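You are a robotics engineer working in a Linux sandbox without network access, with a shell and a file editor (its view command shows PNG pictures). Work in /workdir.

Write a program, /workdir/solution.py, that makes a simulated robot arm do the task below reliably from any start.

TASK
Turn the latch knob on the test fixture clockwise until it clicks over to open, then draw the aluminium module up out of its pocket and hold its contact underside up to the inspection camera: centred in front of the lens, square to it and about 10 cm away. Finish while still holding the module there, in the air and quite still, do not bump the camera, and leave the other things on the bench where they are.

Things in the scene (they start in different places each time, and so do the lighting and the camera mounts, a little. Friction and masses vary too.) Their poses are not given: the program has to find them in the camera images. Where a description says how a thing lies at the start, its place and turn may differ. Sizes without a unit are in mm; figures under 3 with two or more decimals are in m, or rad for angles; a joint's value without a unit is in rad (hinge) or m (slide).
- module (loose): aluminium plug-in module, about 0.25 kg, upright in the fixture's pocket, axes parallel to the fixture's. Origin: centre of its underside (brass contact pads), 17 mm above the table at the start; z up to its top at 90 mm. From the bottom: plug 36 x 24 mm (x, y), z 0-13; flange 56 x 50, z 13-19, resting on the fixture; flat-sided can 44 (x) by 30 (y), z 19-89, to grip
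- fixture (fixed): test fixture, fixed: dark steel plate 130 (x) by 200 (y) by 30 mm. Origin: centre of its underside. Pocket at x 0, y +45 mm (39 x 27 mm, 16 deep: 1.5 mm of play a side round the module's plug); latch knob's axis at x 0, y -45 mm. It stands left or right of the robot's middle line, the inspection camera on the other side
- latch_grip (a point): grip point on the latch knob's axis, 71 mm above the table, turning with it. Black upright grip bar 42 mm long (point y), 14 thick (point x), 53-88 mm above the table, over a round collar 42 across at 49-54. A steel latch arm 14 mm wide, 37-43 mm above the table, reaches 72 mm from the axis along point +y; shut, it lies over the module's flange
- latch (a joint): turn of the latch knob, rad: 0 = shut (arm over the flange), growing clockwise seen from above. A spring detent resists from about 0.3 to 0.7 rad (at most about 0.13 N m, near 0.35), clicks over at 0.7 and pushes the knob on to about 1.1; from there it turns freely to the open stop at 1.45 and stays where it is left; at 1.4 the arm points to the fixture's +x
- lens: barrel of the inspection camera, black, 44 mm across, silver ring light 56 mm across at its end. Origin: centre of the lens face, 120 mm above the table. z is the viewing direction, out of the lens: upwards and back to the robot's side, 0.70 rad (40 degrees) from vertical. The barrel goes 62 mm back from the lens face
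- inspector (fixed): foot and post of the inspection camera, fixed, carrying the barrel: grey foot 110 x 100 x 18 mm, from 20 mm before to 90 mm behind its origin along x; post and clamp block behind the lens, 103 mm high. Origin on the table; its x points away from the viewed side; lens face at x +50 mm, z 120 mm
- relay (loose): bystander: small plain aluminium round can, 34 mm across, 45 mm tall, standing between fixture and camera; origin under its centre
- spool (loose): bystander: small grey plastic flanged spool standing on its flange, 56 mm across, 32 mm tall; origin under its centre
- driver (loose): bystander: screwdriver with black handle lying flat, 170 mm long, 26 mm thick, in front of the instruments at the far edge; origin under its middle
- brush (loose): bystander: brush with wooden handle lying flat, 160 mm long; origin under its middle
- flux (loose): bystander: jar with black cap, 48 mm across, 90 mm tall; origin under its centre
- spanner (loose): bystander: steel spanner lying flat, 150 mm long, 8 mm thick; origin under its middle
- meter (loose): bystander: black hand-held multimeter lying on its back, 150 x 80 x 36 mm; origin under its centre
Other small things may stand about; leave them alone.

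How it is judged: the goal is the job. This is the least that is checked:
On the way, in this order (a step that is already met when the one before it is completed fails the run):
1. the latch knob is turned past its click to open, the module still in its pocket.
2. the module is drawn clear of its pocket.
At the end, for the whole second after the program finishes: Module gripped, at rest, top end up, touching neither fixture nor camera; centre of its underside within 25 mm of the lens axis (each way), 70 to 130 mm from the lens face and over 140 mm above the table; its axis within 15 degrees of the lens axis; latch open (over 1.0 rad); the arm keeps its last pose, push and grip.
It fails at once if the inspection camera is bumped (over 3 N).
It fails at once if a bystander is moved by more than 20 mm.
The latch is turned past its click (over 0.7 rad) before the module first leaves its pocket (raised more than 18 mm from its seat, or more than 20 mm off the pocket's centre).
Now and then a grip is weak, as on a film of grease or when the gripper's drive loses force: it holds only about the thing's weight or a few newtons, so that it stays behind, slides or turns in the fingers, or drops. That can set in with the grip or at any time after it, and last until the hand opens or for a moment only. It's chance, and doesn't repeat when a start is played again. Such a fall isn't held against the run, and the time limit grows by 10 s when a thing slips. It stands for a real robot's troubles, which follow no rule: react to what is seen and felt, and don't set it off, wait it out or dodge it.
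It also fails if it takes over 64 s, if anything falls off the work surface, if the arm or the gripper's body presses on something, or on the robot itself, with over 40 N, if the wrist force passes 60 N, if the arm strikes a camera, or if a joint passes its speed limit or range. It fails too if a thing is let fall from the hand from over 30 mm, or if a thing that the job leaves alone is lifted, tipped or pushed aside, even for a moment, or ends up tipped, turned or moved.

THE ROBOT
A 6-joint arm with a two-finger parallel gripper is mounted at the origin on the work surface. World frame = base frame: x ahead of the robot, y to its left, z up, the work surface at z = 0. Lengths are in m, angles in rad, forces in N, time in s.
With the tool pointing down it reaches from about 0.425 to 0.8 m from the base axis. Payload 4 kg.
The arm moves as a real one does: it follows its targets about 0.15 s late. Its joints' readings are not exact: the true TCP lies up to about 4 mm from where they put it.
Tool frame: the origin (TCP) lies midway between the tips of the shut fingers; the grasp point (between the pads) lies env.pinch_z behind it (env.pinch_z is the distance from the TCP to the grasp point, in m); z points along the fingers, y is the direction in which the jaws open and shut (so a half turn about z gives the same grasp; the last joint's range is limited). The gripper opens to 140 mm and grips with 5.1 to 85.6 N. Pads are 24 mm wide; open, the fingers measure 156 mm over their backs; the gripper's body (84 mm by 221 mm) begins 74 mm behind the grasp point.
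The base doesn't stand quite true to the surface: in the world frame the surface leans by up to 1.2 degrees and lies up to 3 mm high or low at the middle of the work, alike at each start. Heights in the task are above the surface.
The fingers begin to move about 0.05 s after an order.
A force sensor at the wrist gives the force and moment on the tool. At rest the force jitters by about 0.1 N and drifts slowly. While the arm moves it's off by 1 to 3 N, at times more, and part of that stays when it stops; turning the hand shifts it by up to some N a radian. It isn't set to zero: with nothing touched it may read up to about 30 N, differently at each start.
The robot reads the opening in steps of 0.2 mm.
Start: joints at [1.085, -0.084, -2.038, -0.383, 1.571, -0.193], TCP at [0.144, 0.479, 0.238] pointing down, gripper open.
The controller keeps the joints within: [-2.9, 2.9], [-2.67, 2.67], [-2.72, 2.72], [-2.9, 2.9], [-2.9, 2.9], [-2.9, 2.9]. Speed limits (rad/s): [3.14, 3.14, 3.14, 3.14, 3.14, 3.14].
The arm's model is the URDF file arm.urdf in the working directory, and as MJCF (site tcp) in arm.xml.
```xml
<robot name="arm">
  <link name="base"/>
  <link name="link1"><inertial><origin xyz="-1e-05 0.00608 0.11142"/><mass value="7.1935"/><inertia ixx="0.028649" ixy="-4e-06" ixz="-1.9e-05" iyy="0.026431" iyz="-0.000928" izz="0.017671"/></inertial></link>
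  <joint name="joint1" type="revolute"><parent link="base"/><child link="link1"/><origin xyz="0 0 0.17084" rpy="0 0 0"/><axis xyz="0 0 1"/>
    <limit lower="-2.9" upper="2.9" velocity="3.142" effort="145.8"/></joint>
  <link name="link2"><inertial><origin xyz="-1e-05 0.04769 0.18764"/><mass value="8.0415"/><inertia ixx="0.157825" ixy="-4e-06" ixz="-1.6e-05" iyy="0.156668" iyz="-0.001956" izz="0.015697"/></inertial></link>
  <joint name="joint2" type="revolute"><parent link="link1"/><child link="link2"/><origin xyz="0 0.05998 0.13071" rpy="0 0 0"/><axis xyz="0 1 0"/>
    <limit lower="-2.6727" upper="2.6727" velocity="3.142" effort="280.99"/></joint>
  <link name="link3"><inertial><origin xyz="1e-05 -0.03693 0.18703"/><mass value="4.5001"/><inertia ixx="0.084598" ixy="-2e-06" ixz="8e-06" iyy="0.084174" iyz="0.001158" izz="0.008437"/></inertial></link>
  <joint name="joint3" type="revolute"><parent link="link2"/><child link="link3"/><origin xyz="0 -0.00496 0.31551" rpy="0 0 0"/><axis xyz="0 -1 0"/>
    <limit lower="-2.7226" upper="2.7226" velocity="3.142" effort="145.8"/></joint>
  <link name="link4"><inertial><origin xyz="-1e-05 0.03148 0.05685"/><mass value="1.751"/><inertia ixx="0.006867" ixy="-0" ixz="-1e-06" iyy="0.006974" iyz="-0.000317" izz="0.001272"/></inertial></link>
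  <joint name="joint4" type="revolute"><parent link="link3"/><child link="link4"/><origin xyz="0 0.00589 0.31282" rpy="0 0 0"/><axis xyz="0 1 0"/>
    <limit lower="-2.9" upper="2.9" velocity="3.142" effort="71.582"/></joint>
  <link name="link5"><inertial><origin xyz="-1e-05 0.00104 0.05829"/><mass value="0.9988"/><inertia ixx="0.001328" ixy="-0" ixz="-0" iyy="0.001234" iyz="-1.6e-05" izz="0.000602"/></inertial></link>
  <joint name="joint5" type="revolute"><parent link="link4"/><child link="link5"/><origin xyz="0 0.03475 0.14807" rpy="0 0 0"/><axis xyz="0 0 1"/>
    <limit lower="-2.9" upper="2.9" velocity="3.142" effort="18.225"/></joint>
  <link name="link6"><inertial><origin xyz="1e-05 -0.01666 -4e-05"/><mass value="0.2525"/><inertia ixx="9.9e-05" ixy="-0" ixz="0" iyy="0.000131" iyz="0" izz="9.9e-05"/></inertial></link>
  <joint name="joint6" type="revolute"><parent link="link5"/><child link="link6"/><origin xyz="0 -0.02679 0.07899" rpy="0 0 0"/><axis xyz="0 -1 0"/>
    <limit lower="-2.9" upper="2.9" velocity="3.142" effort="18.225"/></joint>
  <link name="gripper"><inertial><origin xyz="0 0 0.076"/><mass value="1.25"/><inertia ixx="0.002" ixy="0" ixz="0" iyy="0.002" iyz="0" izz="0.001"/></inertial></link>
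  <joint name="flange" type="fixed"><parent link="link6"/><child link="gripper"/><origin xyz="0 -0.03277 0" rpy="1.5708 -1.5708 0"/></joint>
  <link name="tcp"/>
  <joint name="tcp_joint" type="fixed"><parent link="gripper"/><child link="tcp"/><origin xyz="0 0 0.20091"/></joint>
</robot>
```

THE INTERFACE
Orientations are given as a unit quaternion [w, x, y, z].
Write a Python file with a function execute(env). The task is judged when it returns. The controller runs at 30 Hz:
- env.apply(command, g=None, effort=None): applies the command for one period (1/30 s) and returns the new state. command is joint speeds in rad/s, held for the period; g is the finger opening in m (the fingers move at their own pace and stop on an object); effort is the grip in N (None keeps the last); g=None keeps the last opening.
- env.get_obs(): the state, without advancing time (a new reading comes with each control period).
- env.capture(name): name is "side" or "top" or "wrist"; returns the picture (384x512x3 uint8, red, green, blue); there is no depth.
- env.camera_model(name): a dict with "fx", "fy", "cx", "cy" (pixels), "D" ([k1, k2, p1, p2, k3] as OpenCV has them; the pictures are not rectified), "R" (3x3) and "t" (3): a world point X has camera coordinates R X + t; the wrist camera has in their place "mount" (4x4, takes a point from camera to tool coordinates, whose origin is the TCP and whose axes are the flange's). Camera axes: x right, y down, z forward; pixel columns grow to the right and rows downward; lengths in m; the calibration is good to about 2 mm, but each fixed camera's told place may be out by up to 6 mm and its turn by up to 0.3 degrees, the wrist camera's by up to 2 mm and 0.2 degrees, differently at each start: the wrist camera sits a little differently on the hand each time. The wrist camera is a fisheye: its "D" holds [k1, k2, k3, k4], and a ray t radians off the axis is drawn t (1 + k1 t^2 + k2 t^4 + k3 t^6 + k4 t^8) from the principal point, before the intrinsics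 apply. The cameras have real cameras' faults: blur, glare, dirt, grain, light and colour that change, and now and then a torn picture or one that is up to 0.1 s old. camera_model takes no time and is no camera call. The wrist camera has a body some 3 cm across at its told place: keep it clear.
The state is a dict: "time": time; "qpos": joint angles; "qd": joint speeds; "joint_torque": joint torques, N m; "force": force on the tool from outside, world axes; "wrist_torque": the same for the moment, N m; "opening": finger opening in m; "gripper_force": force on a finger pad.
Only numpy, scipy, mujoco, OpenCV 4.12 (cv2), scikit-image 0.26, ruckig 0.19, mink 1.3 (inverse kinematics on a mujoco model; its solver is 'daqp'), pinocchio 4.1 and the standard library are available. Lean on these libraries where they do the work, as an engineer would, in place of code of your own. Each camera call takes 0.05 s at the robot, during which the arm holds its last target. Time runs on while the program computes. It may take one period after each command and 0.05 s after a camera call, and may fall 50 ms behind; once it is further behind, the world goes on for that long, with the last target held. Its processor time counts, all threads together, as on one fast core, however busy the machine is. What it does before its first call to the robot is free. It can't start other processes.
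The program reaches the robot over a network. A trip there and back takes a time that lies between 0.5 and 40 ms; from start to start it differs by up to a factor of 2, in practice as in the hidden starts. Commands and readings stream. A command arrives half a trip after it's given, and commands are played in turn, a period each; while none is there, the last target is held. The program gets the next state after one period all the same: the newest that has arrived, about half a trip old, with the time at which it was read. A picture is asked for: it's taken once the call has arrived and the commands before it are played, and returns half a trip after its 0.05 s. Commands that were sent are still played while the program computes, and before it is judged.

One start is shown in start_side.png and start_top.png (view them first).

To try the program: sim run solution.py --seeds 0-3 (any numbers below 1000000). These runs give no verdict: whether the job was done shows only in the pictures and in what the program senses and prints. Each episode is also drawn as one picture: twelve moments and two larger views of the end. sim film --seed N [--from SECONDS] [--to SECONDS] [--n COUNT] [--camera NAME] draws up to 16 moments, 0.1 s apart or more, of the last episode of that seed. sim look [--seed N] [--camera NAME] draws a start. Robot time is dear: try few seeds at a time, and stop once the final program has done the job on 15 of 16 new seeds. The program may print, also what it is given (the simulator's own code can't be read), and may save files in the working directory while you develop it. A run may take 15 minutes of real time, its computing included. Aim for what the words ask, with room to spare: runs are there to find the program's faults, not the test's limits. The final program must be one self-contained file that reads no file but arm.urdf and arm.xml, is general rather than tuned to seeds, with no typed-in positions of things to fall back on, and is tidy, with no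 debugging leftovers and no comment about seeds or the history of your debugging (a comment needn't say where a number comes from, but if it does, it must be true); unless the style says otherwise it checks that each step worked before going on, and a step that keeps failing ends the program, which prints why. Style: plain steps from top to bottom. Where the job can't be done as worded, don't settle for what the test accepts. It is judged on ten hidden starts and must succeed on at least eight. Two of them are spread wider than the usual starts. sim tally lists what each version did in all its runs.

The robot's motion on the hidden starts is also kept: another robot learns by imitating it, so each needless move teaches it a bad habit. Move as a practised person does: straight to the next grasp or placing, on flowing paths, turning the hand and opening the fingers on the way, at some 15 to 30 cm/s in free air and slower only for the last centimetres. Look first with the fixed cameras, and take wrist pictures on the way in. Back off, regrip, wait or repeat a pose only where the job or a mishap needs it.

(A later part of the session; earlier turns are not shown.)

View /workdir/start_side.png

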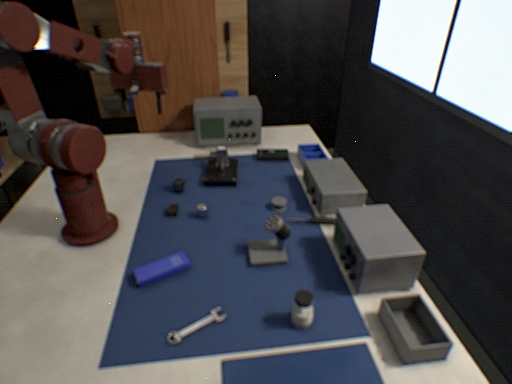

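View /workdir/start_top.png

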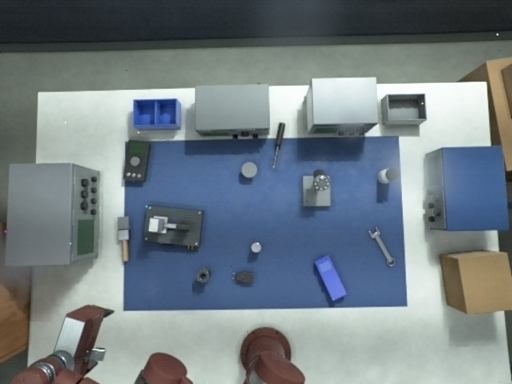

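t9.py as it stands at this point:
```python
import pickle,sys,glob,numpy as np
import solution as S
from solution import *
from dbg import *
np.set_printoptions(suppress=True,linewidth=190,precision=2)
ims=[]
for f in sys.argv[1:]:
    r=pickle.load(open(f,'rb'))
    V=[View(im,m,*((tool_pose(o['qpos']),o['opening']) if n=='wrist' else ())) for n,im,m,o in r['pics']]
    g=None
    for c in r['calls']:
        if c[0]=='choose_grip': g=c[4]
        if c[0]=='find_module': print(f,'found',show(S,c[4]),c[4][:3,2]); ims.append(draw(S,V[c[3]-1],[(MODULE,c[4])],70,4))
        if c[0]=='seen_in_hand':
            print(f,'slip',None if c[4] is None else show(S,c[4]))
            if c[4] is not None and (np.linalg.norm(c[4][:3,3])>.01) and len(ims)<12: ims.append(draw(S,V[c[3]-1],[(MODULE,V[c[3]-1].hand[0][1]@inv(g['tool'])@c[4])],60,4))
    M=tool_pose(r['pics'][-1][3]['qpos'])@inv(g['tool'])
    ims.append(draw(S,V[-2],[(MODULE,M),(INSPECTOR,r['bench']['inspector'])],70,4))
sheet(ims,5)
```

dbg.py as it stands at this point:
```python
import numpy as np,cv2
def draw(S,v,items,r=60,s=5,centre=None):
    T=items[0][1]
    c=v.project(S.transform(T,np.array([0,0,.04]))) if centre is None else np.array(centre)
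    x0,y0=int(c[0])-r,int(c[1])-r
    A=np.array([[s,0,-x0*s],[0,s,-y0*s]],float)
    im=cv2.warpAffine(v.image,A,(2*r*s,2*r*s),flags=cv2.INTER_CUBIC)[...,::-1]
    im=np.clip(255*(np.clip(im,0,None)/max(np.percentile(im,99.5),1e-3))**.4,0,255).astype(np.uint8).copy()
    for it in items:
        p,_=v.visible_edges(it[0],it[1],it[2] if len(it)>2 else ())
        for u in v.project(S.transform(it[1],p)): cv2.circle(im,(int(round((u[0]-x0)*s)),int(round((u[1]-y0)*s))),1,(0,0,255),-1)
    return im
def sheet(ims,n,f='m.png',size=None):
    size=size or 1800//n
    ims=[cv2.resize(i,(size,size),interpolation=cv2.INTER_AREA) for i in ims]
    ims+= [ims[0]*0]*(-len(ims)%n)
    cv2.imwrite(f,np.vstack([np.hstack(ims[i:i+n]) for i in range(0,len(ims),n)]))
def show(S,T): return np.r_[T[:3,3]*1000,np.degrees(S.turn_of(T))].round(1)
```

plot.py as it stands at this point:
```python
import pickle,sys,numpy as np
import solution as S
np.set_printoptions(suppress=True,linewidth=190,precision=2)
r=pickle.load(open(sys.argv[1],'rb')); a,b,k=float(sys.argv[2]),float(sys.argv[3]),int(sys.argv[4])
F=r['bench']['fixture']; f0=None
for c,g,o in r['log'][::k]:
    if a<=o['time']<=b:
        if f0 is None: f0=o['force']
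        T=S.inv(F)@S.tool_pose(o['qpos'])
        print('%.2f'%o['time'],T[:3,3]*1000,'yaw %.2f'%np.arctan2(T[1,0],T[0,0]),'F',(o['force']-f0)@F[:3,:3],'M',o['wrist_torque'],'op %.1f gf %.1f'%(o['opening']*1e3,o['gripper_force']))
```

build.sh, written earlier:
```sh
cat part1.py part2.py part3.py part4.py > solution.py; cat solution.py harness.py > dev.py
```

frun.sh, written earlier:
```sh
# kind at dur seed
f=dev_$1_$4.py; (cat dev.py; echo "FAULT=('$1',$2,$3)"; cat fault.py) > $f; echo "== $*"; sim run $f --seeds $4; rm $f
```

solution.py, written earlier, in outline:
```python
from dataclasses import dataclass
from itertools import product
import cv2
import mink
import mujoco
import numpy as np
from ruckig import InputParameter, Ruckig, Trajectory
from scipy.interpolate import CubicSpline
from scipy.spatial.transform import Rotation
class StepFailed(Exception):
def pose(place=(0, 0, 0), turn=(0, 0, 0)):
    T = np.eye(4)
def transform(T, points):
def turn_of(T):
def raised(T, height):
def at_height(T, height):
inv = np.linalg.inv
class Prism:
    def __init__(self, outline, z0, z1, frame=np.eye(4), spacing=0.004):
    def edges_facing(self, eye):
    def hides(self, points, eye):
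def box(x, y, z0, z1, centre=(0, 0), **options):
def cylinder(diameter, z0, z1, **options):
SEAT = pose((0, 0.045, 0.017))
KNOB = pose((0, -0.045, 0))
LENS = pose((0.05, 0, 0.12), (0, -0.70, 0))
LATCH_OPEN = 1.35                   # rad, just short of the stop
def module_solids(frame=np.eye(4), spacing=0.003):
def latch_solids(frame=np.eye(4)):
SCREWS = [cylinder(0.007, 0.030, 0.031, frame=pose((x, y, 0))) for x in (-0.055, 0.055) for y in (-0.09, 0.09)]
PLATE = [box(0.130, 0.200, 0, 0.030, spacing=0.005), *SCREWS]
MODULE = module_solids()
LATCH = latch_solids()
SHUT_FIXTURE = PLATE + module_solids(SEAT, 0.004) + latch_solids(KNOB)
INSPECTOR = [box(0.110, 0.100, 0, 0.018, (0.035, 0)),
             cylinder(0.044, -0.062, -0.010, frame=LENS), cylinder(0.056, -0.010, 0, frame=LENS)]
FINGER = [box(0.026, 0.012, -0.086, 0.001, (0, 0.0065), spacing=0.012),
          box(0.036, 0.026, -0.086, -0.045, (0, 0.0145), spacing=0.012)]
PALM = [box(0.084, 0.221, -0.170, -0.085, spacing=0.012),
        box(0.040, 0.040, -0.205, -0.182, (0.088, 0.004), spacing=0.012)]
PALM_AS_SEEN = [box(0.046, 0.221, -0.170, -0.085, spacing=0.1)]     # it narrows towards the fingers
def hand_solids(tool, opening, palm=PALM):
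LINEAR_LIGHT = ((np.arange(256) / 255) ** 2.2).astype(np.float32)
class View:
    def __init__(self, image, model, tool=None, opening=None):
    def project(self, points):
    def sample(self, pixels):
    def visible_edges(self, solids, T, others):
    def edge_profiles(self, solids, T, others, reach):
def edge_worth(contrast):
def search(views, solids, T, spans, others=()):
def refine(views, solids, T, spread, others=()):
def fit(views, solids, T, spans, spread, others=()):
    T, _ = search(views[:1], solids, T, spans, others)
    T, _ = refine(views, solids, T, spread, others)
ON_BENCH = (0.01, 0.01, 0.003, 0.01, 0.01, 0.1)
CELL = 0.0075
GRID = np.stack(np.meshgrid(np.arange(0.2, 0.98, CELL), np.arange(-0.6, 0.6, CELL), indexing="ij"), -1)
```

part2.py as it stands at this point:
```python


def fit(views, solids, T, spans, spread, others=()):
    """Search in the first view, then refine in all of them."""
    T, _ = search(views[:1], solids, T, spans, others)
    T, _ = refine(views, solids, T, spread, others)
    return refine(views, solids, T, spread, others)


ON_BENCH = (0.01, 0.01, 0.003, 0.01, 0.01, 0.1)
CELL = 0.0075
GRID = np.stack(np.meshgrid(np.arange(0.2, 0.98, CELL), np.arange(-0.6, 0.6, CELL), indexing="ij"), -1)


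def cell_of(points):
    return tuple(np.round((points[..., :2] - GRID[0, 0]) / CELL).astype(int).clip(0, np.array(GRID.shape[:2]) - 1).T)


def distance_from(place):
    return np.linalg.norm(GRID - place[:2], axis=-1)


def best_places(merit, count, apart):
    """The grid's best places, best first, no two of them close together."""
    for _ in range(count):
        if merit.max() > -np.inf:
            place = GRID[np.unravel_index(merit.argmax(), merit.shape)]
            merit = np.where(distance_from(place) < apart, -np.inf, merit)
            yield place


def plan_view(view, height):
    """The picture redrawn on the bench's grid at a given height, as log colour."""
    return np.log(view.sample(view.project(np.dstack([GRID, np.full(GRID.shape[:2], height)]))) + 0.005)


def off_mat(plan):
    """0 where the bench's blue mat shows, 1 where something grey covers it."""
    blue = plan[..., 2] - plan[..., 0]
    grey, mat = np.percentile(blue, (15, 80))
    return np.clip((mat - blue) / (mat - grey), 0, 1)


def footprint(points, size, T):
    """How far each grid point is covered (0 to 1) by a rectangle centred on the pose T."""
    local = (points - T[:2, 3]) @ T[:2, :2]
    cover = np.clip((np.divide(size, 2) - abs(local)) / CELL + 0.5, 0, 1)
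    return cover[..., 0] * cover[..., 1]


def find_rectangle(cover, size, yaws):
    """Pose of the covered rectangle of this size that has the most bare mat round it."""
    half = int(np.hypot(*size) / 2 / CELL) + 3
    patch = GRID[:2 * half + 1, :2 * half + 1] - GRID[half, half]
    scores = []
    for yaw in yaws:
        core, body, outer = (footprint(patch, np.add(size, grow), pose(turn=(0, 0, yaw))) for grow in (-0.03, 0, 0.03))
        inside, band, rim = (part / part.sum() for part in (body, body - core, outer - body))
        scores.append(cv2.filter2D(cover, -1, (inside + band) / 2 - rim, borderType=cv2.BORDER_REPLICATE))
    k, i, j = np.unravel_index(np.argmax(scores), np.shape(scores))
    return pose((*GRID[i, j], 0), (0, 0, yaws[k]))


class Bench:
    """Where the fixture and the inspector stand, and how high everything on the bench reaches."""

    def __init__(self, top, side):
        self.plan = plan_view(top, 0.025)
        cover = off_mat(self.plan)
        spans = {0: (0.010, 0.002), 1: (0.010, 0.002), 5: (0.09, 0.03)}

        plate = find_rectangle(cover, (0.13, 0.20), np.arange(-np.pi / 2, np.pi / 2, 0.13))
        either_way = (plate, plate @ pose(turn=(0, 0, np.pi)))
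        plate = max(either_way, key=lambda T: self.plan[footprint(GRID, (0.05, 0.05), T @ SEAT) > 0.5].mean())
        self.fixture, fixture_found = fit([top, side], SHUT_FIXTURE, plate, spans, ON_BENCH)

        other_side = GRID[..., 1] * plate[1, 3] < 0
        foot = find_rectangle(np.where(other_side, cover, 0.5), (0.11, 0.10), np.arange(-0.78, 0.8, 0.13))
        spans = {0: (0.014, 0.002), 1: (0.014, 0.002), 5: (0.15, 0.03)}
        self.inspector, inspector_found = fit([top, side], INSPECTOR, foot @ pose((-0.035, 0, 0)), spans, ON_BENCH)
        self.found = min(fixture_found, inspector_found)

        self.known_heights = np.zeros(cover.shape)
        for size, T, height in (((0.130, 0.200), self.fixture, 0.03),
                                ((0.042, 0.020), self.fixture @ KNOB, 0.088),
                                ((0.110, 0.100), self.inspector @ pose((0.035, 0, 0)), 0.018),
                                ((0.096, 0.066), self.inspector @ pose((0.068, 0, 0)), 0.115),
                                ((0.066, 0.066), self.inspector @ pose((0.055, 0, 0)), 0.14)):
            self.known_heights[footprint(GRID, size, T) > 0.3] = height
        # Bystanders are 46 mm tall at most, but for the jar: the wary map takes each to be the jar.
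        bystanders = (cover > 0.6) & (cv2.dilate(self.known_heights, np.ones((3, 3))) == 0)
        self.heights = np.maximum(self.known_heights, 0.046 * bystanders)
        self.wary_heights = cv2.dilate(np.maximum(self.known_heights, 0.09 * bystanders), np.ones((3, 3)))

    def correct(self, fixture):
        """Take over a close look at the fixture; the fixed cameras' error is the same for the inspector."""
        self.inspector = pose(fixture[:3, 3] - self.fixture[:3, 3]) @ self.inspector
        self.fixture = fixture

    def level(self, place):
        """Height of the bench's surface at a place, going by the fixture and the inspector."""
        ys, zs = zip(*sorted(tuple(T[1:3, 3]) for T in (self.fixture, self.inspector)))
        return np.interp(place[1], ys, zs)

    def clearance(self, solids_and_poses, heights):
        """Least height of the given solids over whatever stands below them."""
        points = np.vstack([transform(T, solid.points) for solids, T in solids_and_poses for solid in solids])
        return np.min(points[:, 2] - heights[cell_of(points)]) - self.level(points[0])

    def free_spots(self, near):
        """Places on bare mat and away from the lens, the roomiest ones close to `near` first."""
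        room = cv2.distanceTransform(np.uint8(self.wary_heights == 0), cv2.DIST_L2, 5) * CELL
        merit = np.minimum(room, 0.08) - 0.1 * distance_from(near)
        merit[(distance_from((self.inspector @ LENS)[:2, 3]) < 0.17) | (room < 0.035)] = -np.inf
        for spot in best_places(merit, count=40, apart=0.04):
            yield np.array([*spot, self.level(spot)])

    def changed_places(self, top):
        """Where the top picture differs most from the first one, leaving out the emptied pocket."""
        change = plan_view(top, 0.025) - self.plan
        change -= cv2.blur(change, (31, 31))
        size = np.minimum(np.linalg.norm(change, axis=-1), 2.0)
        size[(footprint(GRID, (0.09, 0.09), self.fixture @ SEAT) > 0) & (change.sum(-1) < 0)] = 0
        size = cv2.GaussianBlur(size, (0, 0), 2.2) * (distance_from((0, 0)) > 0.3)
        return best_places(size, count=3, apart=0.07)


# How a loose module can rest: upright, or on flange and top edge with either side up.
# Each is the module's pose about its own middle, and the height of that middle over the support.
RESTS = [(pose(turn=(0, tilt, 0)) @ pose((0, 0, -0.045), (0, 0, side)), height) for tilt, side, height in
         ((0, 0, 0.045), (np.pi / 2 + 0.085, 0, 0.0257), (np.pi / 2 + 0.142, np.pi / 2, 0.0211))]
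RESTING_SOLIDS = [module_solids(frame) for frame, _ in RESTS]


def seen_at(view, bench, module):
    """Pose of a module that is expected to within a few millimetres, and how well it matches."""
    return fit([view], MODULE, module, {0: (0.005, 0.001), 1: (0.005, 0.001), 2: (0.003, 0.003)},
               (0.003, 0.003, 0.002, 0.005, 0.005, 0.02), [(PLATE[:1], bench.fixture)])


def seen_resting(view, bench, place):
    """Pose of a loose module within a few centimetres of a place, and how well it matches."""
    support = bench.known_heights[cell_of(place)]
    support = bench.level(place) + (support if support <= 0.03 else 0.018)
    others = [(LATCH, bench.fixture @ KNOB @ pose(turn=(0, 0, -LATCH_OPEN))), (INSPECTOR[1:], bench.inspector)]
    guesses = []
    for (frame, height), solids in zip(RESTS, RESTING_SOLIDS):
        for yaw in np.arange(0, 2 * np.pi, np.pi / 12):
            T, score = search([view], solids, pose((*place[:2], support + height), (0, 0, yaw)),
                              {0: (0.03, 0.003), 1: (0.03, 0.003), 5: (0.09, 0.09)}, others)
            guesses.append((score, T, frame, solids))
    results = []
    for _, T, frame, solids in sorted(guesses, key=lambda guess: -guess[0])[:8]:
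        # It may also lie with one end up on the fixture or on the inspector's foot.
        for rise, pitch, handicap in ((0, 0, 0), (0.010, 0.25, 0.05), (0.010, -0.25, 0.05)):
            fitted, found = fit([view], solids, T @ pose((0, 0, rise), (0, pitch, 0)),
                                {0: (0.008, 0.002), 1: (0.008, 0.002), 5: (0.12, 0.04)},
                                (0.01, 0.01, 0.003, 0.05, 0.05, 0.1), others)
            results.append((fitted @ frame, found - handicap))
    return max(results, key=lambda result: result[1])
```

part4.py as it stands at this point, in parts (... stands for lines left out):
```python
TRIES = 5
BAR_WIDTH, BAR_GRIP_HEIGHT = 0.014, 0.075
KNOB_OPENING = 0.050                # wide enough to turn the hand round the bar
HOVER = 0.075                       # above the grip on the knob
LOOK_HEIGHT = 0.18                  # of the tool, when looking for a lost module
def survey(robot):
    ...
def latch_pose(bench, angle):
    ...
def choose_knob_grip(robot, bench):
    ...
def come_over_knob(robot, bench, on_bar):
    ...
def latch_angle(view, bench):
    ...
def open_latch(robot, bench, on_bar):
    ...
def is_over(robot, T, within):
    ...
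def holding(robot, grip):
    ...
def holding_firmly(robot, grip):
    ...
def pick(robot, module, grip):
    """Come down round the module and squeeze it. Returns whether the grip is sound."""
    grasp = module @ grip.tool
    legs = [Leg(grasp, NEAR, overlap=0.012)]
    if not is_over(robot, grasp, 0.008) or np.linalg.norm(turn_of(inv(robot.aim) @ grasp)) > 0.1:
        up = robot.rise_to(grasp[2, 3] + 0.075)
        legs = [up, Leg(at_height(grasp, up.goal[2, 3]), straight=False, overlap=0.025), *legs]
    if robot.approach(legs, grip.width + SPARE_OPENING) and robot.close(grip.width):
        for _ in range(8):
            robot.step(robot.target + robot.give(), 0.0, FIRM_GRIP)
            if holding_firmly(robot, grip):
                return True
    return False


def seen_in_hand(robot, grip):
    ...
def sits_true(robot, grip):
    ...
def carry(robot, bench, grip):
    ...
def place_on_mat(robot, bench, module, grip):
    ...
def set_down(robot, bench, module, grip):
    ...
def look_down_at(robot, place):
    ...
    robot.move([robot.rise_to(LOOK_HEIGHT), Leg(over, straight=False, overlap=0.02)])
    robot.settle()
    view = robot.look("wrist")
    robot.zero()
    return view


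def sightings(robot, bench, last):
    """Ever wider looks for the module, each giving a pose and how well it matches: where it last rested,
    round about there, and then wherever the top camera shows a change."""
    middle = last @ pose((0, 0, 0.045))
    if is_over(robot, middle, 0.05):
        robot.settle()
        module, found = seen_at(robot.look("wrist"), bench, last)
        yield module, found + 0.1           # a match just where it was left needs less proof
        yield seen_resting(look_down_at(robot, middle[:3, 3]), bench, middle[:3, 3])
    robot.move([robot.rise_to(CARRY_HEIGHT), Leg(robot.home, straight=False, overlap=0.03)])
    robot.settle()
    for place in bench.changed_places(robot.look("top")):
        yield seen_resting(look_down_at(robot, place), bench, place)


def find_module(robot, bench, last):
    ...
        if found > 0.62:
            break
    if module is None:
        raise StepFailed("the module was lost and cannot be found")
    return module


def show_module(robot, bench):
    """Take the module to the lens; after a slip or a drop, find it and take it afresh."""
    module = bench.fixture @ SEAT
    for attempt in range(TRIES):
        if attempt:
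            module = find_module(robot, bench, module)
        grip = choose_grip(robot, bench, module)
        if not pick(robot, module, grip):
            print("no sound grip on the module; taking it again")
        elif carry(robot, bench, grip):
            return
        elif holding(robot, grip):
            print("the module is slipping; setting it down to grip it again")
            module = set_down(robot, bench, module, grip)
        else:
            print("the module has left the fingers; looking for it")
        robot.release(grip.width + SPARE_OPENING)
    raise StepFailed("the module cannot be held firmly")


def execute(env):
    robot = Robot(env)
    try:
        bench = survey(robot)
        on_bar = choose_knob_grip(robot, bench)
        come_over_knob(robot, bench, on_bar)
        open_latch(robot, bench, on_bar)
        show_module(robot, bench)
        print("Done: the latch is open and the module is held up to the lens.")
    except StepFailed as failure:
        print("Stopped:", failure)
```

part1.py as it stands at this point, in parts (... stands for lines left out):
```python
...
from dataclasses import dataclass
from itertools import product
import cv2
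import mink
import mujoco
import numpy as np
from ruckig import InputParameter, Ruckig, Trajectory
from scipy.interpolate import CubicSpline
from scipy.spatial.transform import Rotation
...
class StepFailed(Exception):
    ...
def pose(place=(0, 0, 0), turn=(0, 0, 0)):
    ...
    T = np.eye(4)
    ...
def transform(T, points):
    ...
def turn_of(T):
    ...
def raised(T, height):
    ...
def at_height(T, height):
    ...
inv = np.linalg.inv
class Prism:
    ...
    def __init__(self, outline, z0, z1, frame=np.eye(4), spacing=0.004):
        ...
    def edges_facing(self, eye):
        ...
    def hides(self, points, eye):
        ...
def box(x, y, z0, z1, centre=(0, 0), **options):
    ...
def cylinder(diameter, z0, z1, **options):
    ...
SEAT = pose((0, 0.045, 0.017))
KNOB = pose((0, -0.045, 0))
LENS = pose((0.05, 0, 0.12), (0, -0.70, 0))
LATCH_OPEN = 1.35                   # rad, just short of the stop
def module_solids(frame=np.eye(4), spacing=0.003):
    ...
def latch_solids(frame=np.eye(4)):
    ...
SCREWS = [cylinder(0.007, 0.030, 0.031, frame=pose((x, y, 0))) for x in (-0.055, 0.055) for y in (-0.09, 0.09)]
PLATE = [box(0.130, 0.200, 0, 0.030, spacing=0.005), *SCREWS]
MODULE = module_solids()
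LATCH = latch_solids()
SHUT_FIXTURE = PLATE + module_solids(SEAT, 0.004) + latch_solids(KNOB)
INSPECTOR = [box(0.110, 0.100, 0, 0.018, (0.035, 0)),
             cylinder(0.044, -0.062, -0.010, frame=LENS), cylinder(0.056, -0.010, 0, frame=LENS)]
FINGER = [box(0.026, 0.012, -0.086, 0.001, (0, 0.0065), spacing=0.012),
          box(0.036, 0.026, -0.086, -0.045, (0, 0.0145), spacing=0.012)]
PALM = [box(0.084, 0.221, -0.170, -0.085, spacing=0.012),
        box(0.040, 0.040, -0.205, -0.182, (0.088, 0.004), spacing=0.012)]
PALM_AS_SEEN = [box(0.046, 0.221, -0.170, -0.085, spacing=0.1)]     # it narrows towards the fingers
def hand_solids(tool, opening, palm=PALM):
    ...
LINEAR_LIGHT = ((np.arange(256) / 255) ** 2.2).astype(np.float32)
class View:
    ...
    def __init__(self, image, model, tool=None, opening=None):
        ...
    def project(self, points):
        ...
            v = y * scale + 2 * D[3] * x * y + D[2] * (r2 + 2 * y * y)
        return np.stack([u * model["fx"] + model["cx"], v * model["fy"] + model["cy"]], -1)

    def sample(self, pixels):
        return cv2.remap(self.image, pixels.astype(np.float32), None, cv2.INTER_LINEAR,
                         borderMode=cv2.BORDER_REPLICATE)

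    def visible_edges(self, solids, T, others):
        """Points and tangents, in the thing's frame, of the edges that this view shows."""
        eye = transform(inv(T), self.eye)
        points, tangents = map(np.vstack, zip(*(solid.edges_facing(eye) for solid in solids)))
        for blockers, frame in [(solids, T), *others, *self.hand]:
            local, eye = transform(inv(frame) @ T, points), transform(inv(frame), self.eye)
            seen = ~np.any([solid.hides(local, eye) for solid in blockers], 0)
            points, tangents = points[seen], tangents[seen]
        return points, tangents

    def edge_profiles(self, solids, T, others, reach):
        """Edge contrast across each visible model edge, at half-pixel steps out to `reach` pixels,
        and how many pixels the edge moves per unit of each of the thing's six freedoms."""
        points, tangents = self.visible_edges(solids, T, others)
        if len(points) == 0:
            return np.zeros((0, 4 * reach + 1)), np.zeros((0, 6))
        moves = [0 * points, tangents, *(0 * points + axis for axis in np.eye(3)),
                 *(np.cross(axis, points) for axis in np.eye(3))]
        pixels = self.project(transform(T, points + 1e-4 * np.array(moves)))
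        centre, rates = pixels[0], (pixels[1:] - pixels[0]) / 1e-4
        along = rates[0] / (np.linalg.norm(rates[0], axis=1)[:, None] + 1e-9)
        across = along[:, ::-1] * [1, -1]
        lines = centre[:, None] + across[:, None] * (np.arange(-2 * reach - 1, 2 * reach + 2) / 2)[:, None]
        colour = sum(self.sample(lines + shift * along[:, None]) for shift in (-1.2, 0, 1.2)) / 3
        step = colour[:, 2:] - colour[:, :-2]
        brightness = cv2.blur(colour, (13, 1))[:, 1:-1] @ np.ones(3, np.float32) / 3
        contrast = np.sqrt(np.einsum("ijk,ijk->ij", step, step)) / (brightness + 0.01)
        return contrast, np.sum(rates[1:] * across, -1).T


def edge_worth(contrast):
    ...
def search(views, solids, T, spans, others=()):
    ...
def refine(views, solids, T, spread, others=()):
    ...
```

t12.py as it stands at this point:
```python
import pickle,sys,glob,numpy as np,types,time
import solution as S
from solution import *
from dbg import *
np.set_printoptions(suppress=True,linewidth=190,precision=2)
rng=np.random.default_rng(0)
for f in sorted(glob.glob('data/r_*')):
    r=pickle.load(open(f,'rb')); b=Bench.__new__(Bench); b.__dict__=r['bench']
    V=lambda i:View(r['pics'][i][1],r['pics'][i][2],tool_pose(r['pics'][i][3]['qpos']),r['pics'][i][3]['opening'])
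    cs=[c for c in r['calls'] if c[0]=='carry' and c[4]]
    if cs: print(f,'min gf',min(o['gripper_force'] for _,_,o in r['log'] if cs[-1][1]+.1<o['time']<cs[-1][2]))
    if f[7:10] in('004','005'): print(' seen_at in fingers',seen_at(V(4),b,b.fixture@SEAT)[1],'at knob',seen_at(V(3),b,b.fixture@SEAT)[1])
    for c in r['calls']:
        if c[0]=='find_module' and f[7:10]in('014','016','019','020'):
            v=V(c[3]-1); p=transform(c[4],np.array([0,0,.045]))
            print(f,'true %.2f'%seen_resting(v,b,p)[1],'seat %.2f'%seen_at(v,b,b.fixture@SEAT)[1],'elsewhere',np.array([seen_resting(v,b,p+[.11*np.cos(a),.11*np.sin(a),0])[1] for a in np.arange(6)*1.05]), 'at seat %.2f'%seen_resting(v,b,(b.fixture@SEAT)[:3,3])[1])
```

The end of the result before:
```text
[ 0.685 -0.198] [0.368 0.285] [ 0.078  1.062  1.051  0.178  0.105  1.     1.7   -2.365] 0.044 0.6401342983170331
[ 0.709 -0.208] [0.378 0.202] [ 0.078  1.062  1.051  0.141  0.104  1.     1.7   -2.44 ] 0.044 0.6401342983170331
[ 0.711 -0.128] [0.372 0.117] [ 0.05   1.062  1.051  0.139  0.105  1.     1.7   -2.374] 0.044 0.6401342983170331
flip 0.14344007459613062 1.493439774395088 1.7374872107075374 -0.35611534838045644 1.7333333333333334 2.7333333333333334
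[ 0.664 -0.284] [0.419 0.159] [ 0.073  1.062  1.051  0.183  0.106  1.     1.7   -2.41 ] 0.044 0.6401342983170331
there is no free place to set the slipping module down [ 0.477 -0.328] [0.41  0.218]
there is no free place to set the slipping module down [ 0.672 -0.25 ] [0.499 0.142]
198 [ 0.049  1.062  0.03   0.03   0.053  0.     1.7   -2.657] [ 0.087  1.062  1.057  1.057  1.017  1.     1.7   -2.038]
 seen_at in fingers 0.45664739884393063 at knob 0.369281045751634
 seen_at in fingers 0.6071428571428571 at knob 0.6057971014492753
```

```bash
cd /workdir; sed -i 's/count=40, apart=0.04/count=150, apart=0.04/' part2.py; sh build.sh; cat > t14.py <<'E'
import types
from solution import *
np.set_printoptions(suppress=True,precision=1)
b=Bench.__new__(Bench); b.fixture=pose((.685,-.198,0),(0,0,0)); b.inspector=pose((.368,.2,0)); b.heights=b.wary_heights=np.zeros(GRID.shape[:2])
for yaw in(-.5,0,.5):
    b.fixture=pose((.685,-.198,0),(0,0,yaw))
    rob=types.SimpleNamespace(env=types.SimpleNamespace(pinch_z=.0115)); rob.aim=latch_pose(b,1.35)@choose_knob_grip(rob,b)
    M=b.fixture@SEAT; g=choose_grip(rob,b,M); G=M@g.tool; h=G[2,3]+.075
    P=joint_path(joints_for(rob.aim),[Leg(at_height(rob.aim,h)),Leg(at_height(G,h),straight=False,overlap=.025),Leg(G,NEAR,overlap=.012)])
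    for i,q in enumerate(P):
        for k,(hs,T) in enumerate(hand_solids(tool_pose(q),g.width+.028)):
            for j,hh in enumerate(hs):
                X=transform(inv(M)@T,hh.points)
                for s in MODULE[1:3]:
                    d=(s.normals@X.T-s.offsets[:,None]).max(0)
                    if d.min()<.006: print(yaw,i,len(P),k,j,X[d.argmin()]*1e3,round(d.min()*1e3,1))
E
python t14.py
```

```text
0 23 59 2 0 [-20.5 -20.1  93.9] 5.1
0 24 59 2 0 [-23.2 -17.8  92.9] 3.9
0 25 59 2 0 [-25.7 -15.6  92.4] 3.7
0.5 28 62 2 0 [-19.8 -19.9  89.1] 4.9
0.5 29 62 2 0 [-22.5 -17.6  89.9] 2.6
0.5 30 62 2 0 [-25.3 -15.1  91.3] 3.3
0.5 31 62 2 0 [-22.7 -17.1  88.5] 2.1
0.5 32 62 2 0 [-25.7 -14.1  90.9] 3.7
```

```bash
cd /workdir; python - <<'E'
def sub(f,a,b):
    s=open(f).read(); assert a in s,a; open(f,'w').write(s.replace(a,b))
sub('part4.py','''    if not is_over(robot, grasp, 0.008) or np.linalg.norm(turn_of(inv(robot.aim) @ grasp)) > 0.1:
        up = robot.rise_to(grasp[2, 3] + 0.075)''','''    turn = np.linalg.norm(turn_of(inv(robot.aim) @ grasp))
    if not is_over(robot, grasp, 0.008) or turn > 0.1:
        up = robot.rise_to(grasp[2, 3] + 0.07 + 0.012 * turn)       # a turning hand dips one finger''')
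sub('t14.py','h=G[2,3]+.075','h=G[2,3]+.07+.012*np.linalg.norm(turn_of(inv(rob.aim)@G))')
E
sh build.sh; python t14.py; sh frun.sh drop 0.7 8 25; sh frun.sh drop 2.3 8 27; sh frun.sh weak 0.15 0 23;  sh frun.sh slide 1.5 1 26; python t9.py $(ls data/r_* | tail -4)
```

View /workdir/m.png

```text
== drop 0.7 8 25
seed 25: ran (24.56 s, 1.7 s of it while the program computed)
  peaks (forces smoothed over 0.04 s; joint_speed as a share of its limit): {'wrist_N': 9.05, 'joint_speed': 0.54}
  printed:
    the module has left the fingers; looking for it
    Done: the latch is open and the module is held up to the lens.
    data/r_022_25011.pkl fit@0.2(0.67) fit@0.3(0.68) survey@0.3 fit@2.9(0.75) come_over_knob@2.9 open_latch@5.7 choose_grip@5.7 pick@8.2 carry@9.3 find_module@16.2 choose_grip@16.4 pick@19.6 seen_in_hand@23.1 carry@23.1
seed 25 drawn, picture: /workdir/pics/film_23_25.png
1 run
== drop 2.3 8 27
seed 27: ran (24.57 s, 1.16 s of it while the program computed)
  peaks (forces smoothed over 0.04 s; joint_speed as a share of its limit): {'wrist_N': 19.15, 'joint_speed': 0.54}
  printed:
    the module has left the fingers; looking for it
    Done: the latch is open and the module is held up to the lens.
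    data/r_023_26108.pkl fit@0.2(0.58) fit@0.3(0.73) survey@0.3 fit@4.5(0.77) come_over_knob@4.5 open_latch@7.4 choose_grip@7.4 pick@9.6 carry@12.3 find_module@16.7 choose_grip@16.8 pick@19.9 seen_in_hand@23.1 carry@23.1
seed 27 drawn, picture: /workdir/pics/film_24_27.png
1 run
== weak 0.15 0 23
seed 23: ran (27.22 s, 2.98 s of it while the program computed)
  peaks (forces smoothed over 0.04 s; joint_speed as a share of its limit): {'wrist_N': 19.17, 'joint_speed': 0.54}
  printed:
    the module is slipping; setting it down to grip it again
    Done: the latch is open and the module is held up to the lens.
    data/r_024_27182.pkl fit@0.2(0.62) fit@0.3(0.69) survey@0.3 fit@3.0(0.69) come_over_knob@3.0 open_latch@5.8 choose_grip@5.8 pick@8.2 carry@8.7 set_down@9.4 find_module@20.5 choose_grip@20.5 pick@22.8 seen_in_hand@25.7 carry@25.8
seed 23 drawn, picture: /workdir/pics/film_25_23.png
1 run
== slide 1.5 1 26
seed 26: ran (14.22 s, 0.55 s of it while the program computed)
  peaks (forces smoothed over 0.04 s; joint_speed as a share of its limit): {'wrist_N': 19.81, 'joint_speed': 0.54}
  printed:
    Done: the latch is open and the module is held up to the lens.
    data/r_025_28421.pkl fit@0.3(0.58) fit@0.4(0.82) survey@0.4 fit@4.0(0.59) come_over_knob@4.0 open_latch@6.8 choose_grip@6.8 pick@8.8 seen_in_hand@11.0 seen_in_hand@12.7 carry@12.7
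seed 26 drawn, picture: /workdir/pics/film_26_26.png
1 run
data/r_022_25011.pkl found [ 482.3  313.3   31.5 -127.4   14.5  120.2] [-0.98  0.17 -0.06]
data/r_022_25011.pkl slip [ 2.8 -0.7  2.1 -0.   0.6 -0. ]
data/r_023_26108.pkl found [234.2 387.5  28.2  72.6  76.8  65.2] [ 0.99  0.02 -0.13]
data/r_023_26108.pkl slip [ 1.9 -4.5 -1.8 -0.6 -0.   0. ]
data/r_024_27182.pkl found [500.8 195.7  34.1  -0.2   3.3  13. ] [0.06 0.01 1.  ]
data/r_024_27182.pkl slip [-5.4 -1.1 -8.  -0.   0.1  0. ]
data/r_025_28421.pkl slip [-4.9  0.1 -6.9  0.   0.2  0. ]
data/r_025_28421.pkl slip [-3.3 -0.4 -5.   0.   0.   0. ]
```

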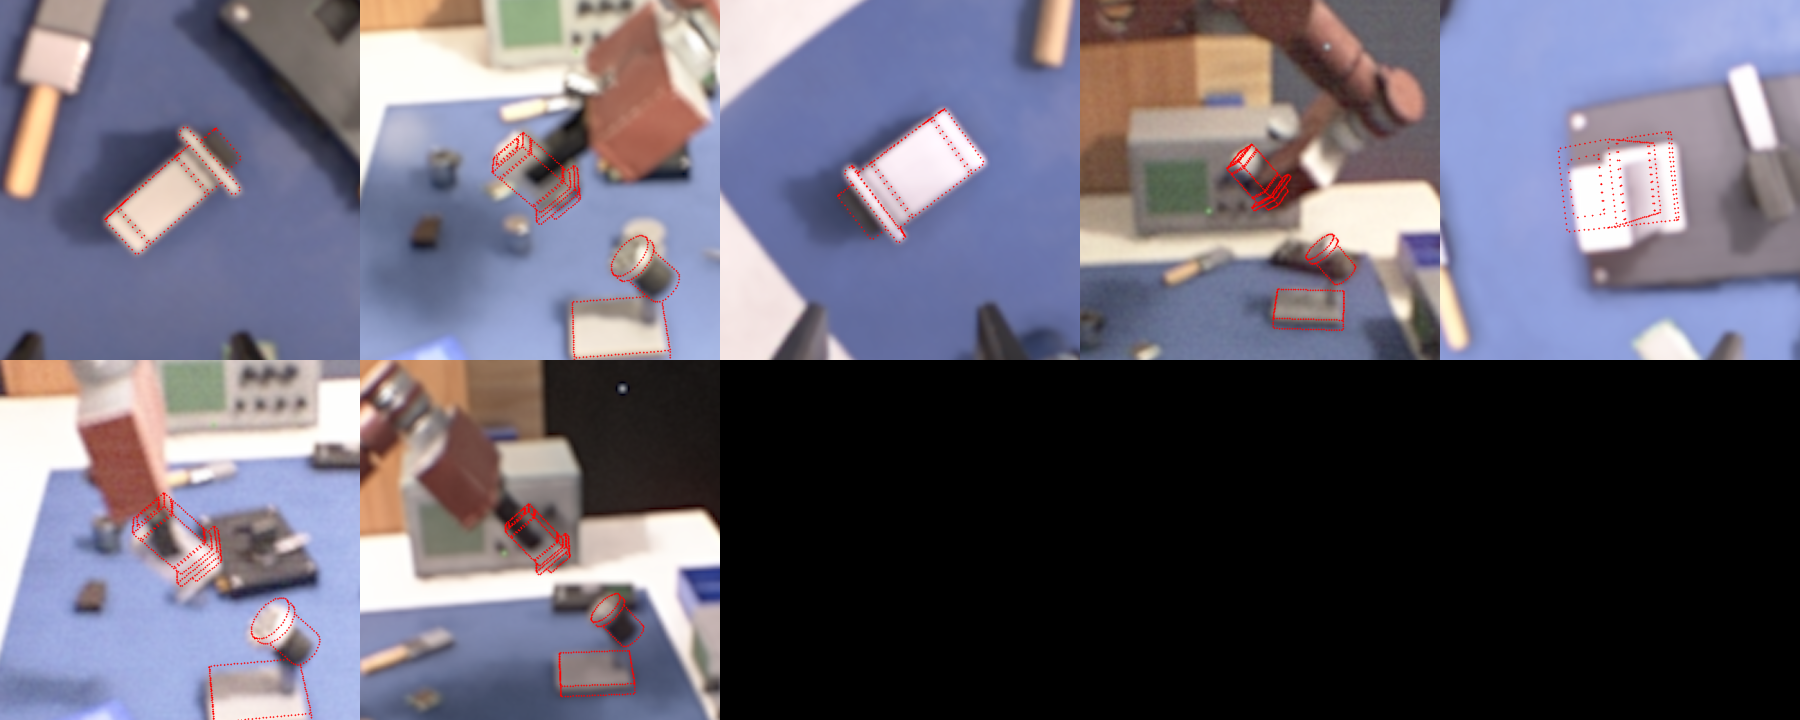

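```bash
cd /workdir; cat > t15.py <<'E'
import pickle,sys,glob,numpy as np
import solution as S
from solution import *
from dbg import *
np.set_printoptions(suppress=True,linewidth=190,precision=2)
r=pickle.load(open(glob.glob('data/r_024*')[0],'rb')); b=Bench.__new__(Bench); b.__dict__=r['bench']; ims=[]
seat=b.fixture@SEAT; print(show(S,seat))
for n,im,m,o in r['pics'][2:-1]:
    if n!='wrist': continue
    v=View(im,m,tool_pose(o['qpos']),o['opening']); M,f=seen_at(v,b,seat); M2,f2=seen_resting(v,b,seat[:3,3]); print(o['time'],show(S,M),f,show(S,M2),f2)
    ims.append(draw(S,v,[(MODULE,M)],60,5))
sheet(ims,4)
E
python t15.py; python plot.py data/r_024* 8.0 10.2 3
```

View /workdir/m.png

```text
[494.8 195.4  21.2  -0.2  -0.5  13.3]
2.95 [494.9 195.2  26.3  -0.2  -0.4  13.7] 0.5357142857142857 [494.7 194.2  31.4  -2.   -0.2  13.8] 0.5771812080536913
9.6417 [502.1 196.1  26.9  -0.2  -0.5  13. ] 0.4327485380116959 [508.  196.8  33.7   1.    0.1  11.9] 0.4034090909090909
11.3583 [494.3 194.3  20.7  -0.2  -0.5  13.3] 0.4248927038626609 [ 496.4  194.6   32.7    0.5    0.  -167.4] 0.45634920634920634
16.9 [495.5 192.8  25.2  -0.1  -0.5  13. ] 0.48338368580060426 [496.8 192.3  32.    0.7   0.7  12.6] 0.46788990825688076
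18.4167 [501.4 194.8  25.3  -0.3  -0.5  13.4] 0.33948339483394835 [ 502.3  185.2   33.3   -1.     4.5 -167. ] 0.4318181818181818
19.9167 [494.6 192.6  22.9  -0.   -0.5  12. ] 0.5108359133126935 [495.8 190.9  34.2   2.1   0.   12.8] 0.5522388059701493
25.55 [494.7 199.   24.3  -0.2  -0.5  13.4] 0.2420749279538905 [507.3 214.3  60.1  96.   15.5  13.4] 0.3783783783783784
8.08 [-5.05 44.99 58.62] yaw -0.00 F [0. 0. 0.] M [ 0.12 -0.21  0.3 ] op 29.9 gf 7.8
8.18 [-4.97 44.97 58.67] yaw 0.00 F [-0.42 -0.43 -0.8 ] M [ 0.08 -0.28  0.38] op 29.7 gf 59.9
8.28 [-4.96 44.98 58.67] yaw 0.00 F [-0.42 -0.28 -0.59] M [ 0.06 -0.22  0.37] op 29.7 gf 59.9
8.38 [-7.13 44.87 59.26] yaw -0.00 F [ 2.36 -0.22 -8.53] M [ 0.32 -1.53  0.32] op 29.9 gf 8.0
8.48 [-6.17 44.97 66.86] yaw -0.00 F [-0.06 -0.3  -4.77] M [ 0.11 -0.81  0.36] op 29.9 gf 8.0
8.58 [-4.96 44.9  70.47] yaw -0.00 F [ 0.83 -0.02 -5.29] M [ 0.13 -0.89  0.35] op 29.9 gf 8.0
8.68 [-5.64 44.92 70.48] yaw -0.00 F [ 0.57  0.05 -5.59] M [ 0.11 -0.86  0.36] op 29.9 gf 8.0
8.78 [-5.65 44.87 70.55] yaw -0.00 F [ 0.57 -0.54 -6.01] M [ 0.1  -0.88  0.36] op 29.9 gf 8.0
8.88 [-5.57 44.91 70.55] yaw -0.00 F [-0.13 -0.09 -5.82] M [ 0.11 -0.83  0.35] op 29.9 gf 8.0
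8.98 [-4.72 44.87 69.43] yaw -0.00 F [-1.66 -0.93 -4.18] M [-0.05 -0.31  0.37] op 29.9 gf 8.0
9.08 [-4.86 44.88 65.19] yaw -0.00 F [ 0.73 -0.81 -5.28] M [ 0.12 -0.87  0.35] op 29.9 gf 8.0
9.18 [-5.35 44.93 61.11] yaw -0.00 F [ 0.46 -0.09 -5.97] M [ 0.12 -0.88  0.35] op 29.9 gf 8.0
9.28 [-5.32 44.92 59.16] yaw -0.00 F [ 0.   -0.13 -2.26] M [ 0.07 -0.28  0.37] op 29.9 gf 8.0
9.38 [-4.63 44.96 59.09] yaw 0.00 F [ 0.08 -0.56 -1.23] M [ 0.04 -0.31  0.37] op 29.9 gf 8.0
9.48 [-4.72 44.92 58.77] yaw -0.00 F [ 0.46 -0.29 -2.91] M [ 0.09 -0.62  0.35] op 34.7 gf 0.0
9.58 [-5.26 44.93 58.26] yaw -0.00 F [ 0.18 -0.18 -2.98] M [ 0.05 -0.61  0.35] op 52.5 gf 0.0
9.74 [-5.27 44.94 58.22] yaw -0.00 F [ 0.21 -0.17 -3.1 ] M [ 0.05 -0.64  0.35] op 57.7 gf 0.0
9.84 [-6.13 44.92 58.48] yaw -0.00 F [ 0.9  -0.3  -3.66] M [ 0.06 -0.68  0.35] op 57.9 gf 0.0
9.94 [-8.44 44.98 65.36] yaw -0.00 F [-0.9   0.12 -5.67] M [ 0.06 -0.68  0.36] op 57.9 gf 0.0
10.04 [-6.97 44.86 85.76] yaw -0.00 F [-0.43 -1.28 -4.13] M [ 0.05 -0.68  0.37] op 57.9 gf 0.0
10.14 [ -5.21  44.77 113.52] yaw -0.00 F [ 0.35  0.56 -4.7 ] M [ 0.06 -0.64  0.36] op 57.9 gf 0.0
```

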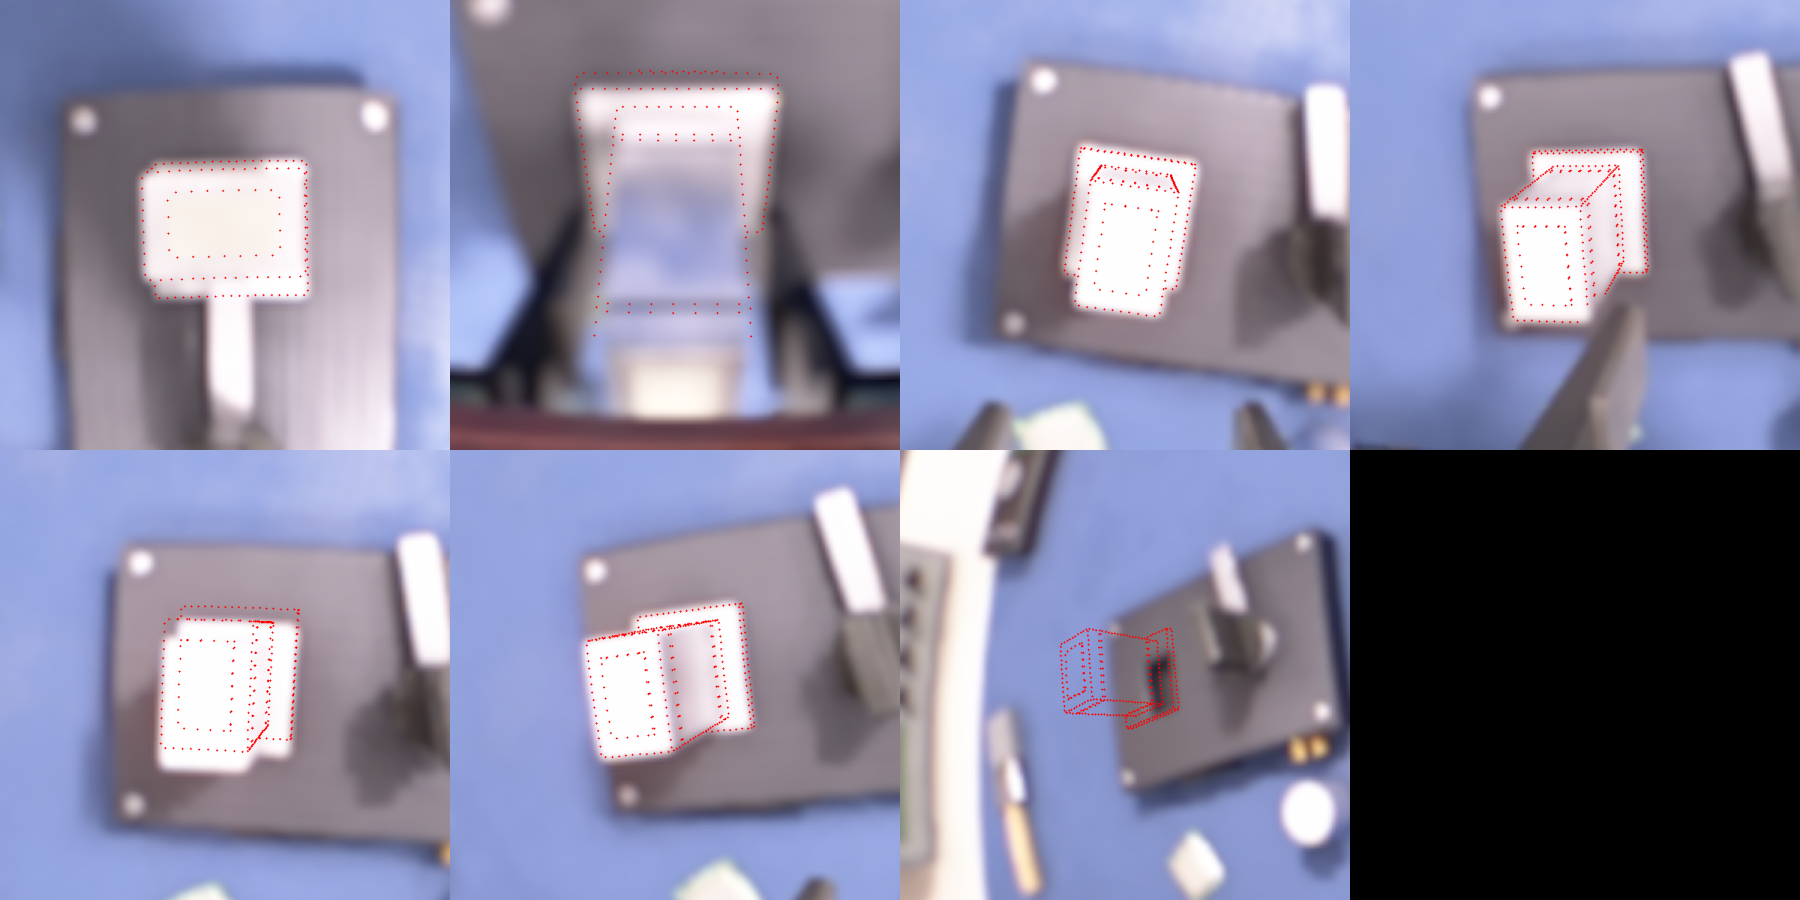

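```bash
cd /workdir; python - <<'E'
def sub(f,a,b):
    s=open(f).read(); assert a in s,a; open(f,'w').write(s.replace(a,b))
f='part1.py'
sub(f,'''    def visible_edges(self, solids, T, others):
        """Points and tangents, in the thing's frame, of the edges that this view shows."""
        eye = transform(inv(T), self.eye)
        points, tangents = map(np.vstack, zip(*(solid.edges_facing(eye) for solid in solids)))
''','''    def visible_edges(self, solids, T, others, outline=False):
        """Points and tangents, in the thing's frame, of the edges that this view shows, or of its outline only."""
        eye = transform(inv(T), self.eye)
        points, tangents = map(np.vstack, zip(*(solid.edges_facing(eye) for solid in solids)))
        if outline:
            aside = np.cross(points - eye, tangents)
            aside *= 0.001 / np.linalg.norm(aside, axis=1)[:, None]
            left, right = (np.any([solid.hides(2 * (points + step) - eye, eye) for solid in solids], 0)
                           for step in (aside, -aside))
            points, tangents = points[left != right], tangents[left != right]
''')
sub(f,'def edge_profiles(self, solids, T, others, reach):','def edge_profiles(self, solids, T, others, reach, outline=False):')
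sub(f,'self.visible_edges(solids, T, others)','self.visible_edges(solids, T, others, outline)')
f='part2.py'
s=open(f).read()
a=s.index('def seen_at');b=s.index('def seen_resting')
s=s[:a]+'''def outline_match(view, solids, T, others):
    """How well the thing's outline shows, which it does even where glare drowns its inner edges."""
    contrast, _ = view.edge_profiles(solids, T, others, reach=1, outline=True)
    return edge_worth(contrast.max(1)).sum() / (len(contrast) + 10)


'''+s[b:]
s=s.replace('''            results.append((fitted @ frame, found - handicap))
    return max(results, key=lambda result: result[1])''','''            results.append((fitted @ frame, (found + outline_match(view, solids, fitted, others)) / 2 - handicap))
    module, match = max(results, key=lambda result: result[1])
    off_seat = inv(bench.fixture @ SEAT) @ module
    seated = np.linalg.norm(off_seat[:2, 3]) < 0.007 and off_seat[2, 2] > 0.99 and abs(off_seat[0, 0]) > 0.99
    return bench.fixture @ SEAT if seated else module, match''')
s=s.replace('''    support = bench.known_heights[cell_of(place)]
    support = bench.level(place) + (support if support <= 0.03 else 0.018)
''','''    support = bench.level(place) + np.where(bench.known_heights > 0.1, 0.018, bench.known_heights.clip(0, 0.03))[cell_of(place)]
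''') if 0 else s.replace('''    support = bench.known_heights[cell_of(place)]
    support = bench.level(place) + (support if support <= 0.03 else 0.018)
''','''    below = bench.known_heights[cell_of(place)]
    support = bench.level(place) + (0.018 if below > 0.1 else min(below, 0.03))     # foot, plate or mat
''')
open(f,'w').write(s)
f='part4.py'
s=open(f).read()
a=s.index('def sightings');b=s.index('    robot.move([robot.rise_to(CARRY_HEIGHT), Leg(robot.home')
s=s[:a]+'''def sightings(robot, bench, last):
    """Looks for the module, each giving a pose and how well it matches: where it last rested if the hand
    is still there, and then, with the arm out of the top camera's way, wherever that shows a change."""
    middle = last @ pose((0, 0, 0.045))
    if is_over(robot, middle, 0.05):
        yield seen_resting(look_down_at(robot, middle[:3, 3]), bench, middle[:3, 3])
'''+s[b:]
a=s.index('def show_module');b=s.index('def execute')
s=s[:a]+'''def show_module(robot, bench):
    """Take the module to the lens; after a slip or a drop, take it afresh."""
    module, lost = bench.fixture @ SEAT, False
    for _ in range(TRIES):
        if lost:
            module = find_module(robot, bench, module)
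        grip = choose_grip(robot, bench, module)
        if pick(robot, module, grip) and carry(robot, bench, grip):
            return
        if abs(robot.state["opening"] - grip.width) < 0.002:
            print("the grip on the module is weak or has slipped; setting it down to grip it again")
            taken_from, module = module, set_down(robot, bench, module, grip)
            lost = module is not taken_from or not holding(robot, grip)
        else:
            print("the module is not in the fingers; looking for it")
            lost = True
        robot.release(grip.width + SPARE_OPENING)
    raise StepFailed("the module cannot be held firmly")


'''+s[b:]
open(f,'w').write(s)
E
sh build.sh; cat > t12.py <<'E'
import pickle,sys,glob,numpy as np,types,time
import solution as S
from solution import *
from dbg import *
np.set_printoptions(suppress=True,linewidth=190,precision=2)
orf=S.refine
def rf(*a,**k):
    global last; last=orf(*a,**k); return last
S.refine=rf
for f in sorted(glob.glob('data/r_*')):
    r=pickle.load(open(f,'rb')); b=Bench.__new__(Bench); b.__dict__=r['bench']; seat=b.fixture@SEAT
    V=lambda i:View(r['pics'][i][1],r['pics'][i][2],tool_pose(r['pics'][i][3]['qpos']),r['pics'][i][3]['opening'])
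    g=Grip(**[c[4] for c in r['calls'] if c[0]=='choose_grip'][-1])
    s=seen_in_hand(types.SimpleNamespace(look=lambda n:V(-1),tool=tool_pose(r['pics'][-1][3]['qpos']),env=types.SimpleNamespace(pinch_z=.0115)),g); fh=last[1]
    M,m=seen_resting(V(2),b,seat[:3,3]); print(f,'in hand %.2f'%fh,'hover: %.2f'%m,np.allclose(M,seat))
    for c in r['calls']:
        if c[0]=='find_module':
            v=V(c[3]-1 if '024' not in f[:11] else 4); p=transform(c[4],np.array([0,0,.045])); M,m=seen_resting(v,b,p)
            print('    true %.2f'%m,np.allclose(M,seat),show(S,M),'elsewhere',np.array([seen_resting(v,b,p+[.13*np.cos(a),.13*np.sin(a),0])[1] for a in np.arange(6)*1.05]), 'at seat %.2f'%seen_resting(v,b,seat[:3,3])[1])
E
python t12.py
```

```text
Traceback (most recent call last):
  File "/workdir/t12.py", line 15, in <module>
    M,m=seen_resting(V(2),b,seat[:3,3]); print(f,'in hand %.2f'%fh,'hover: %.2f'%m,np.allclose(M,seat))
        ~~~~~~~~~~~~^^^^^^^^^^^^^^^^^^^
  File "/workdir/solution.py", line 390, in seen_resting
    below = bench.known_heights[cell_of(place)]
            ^^^^^^^^^^^^^^^^^^^
AttributeError: 'Bench' object has no attribute 'known_heights'
```

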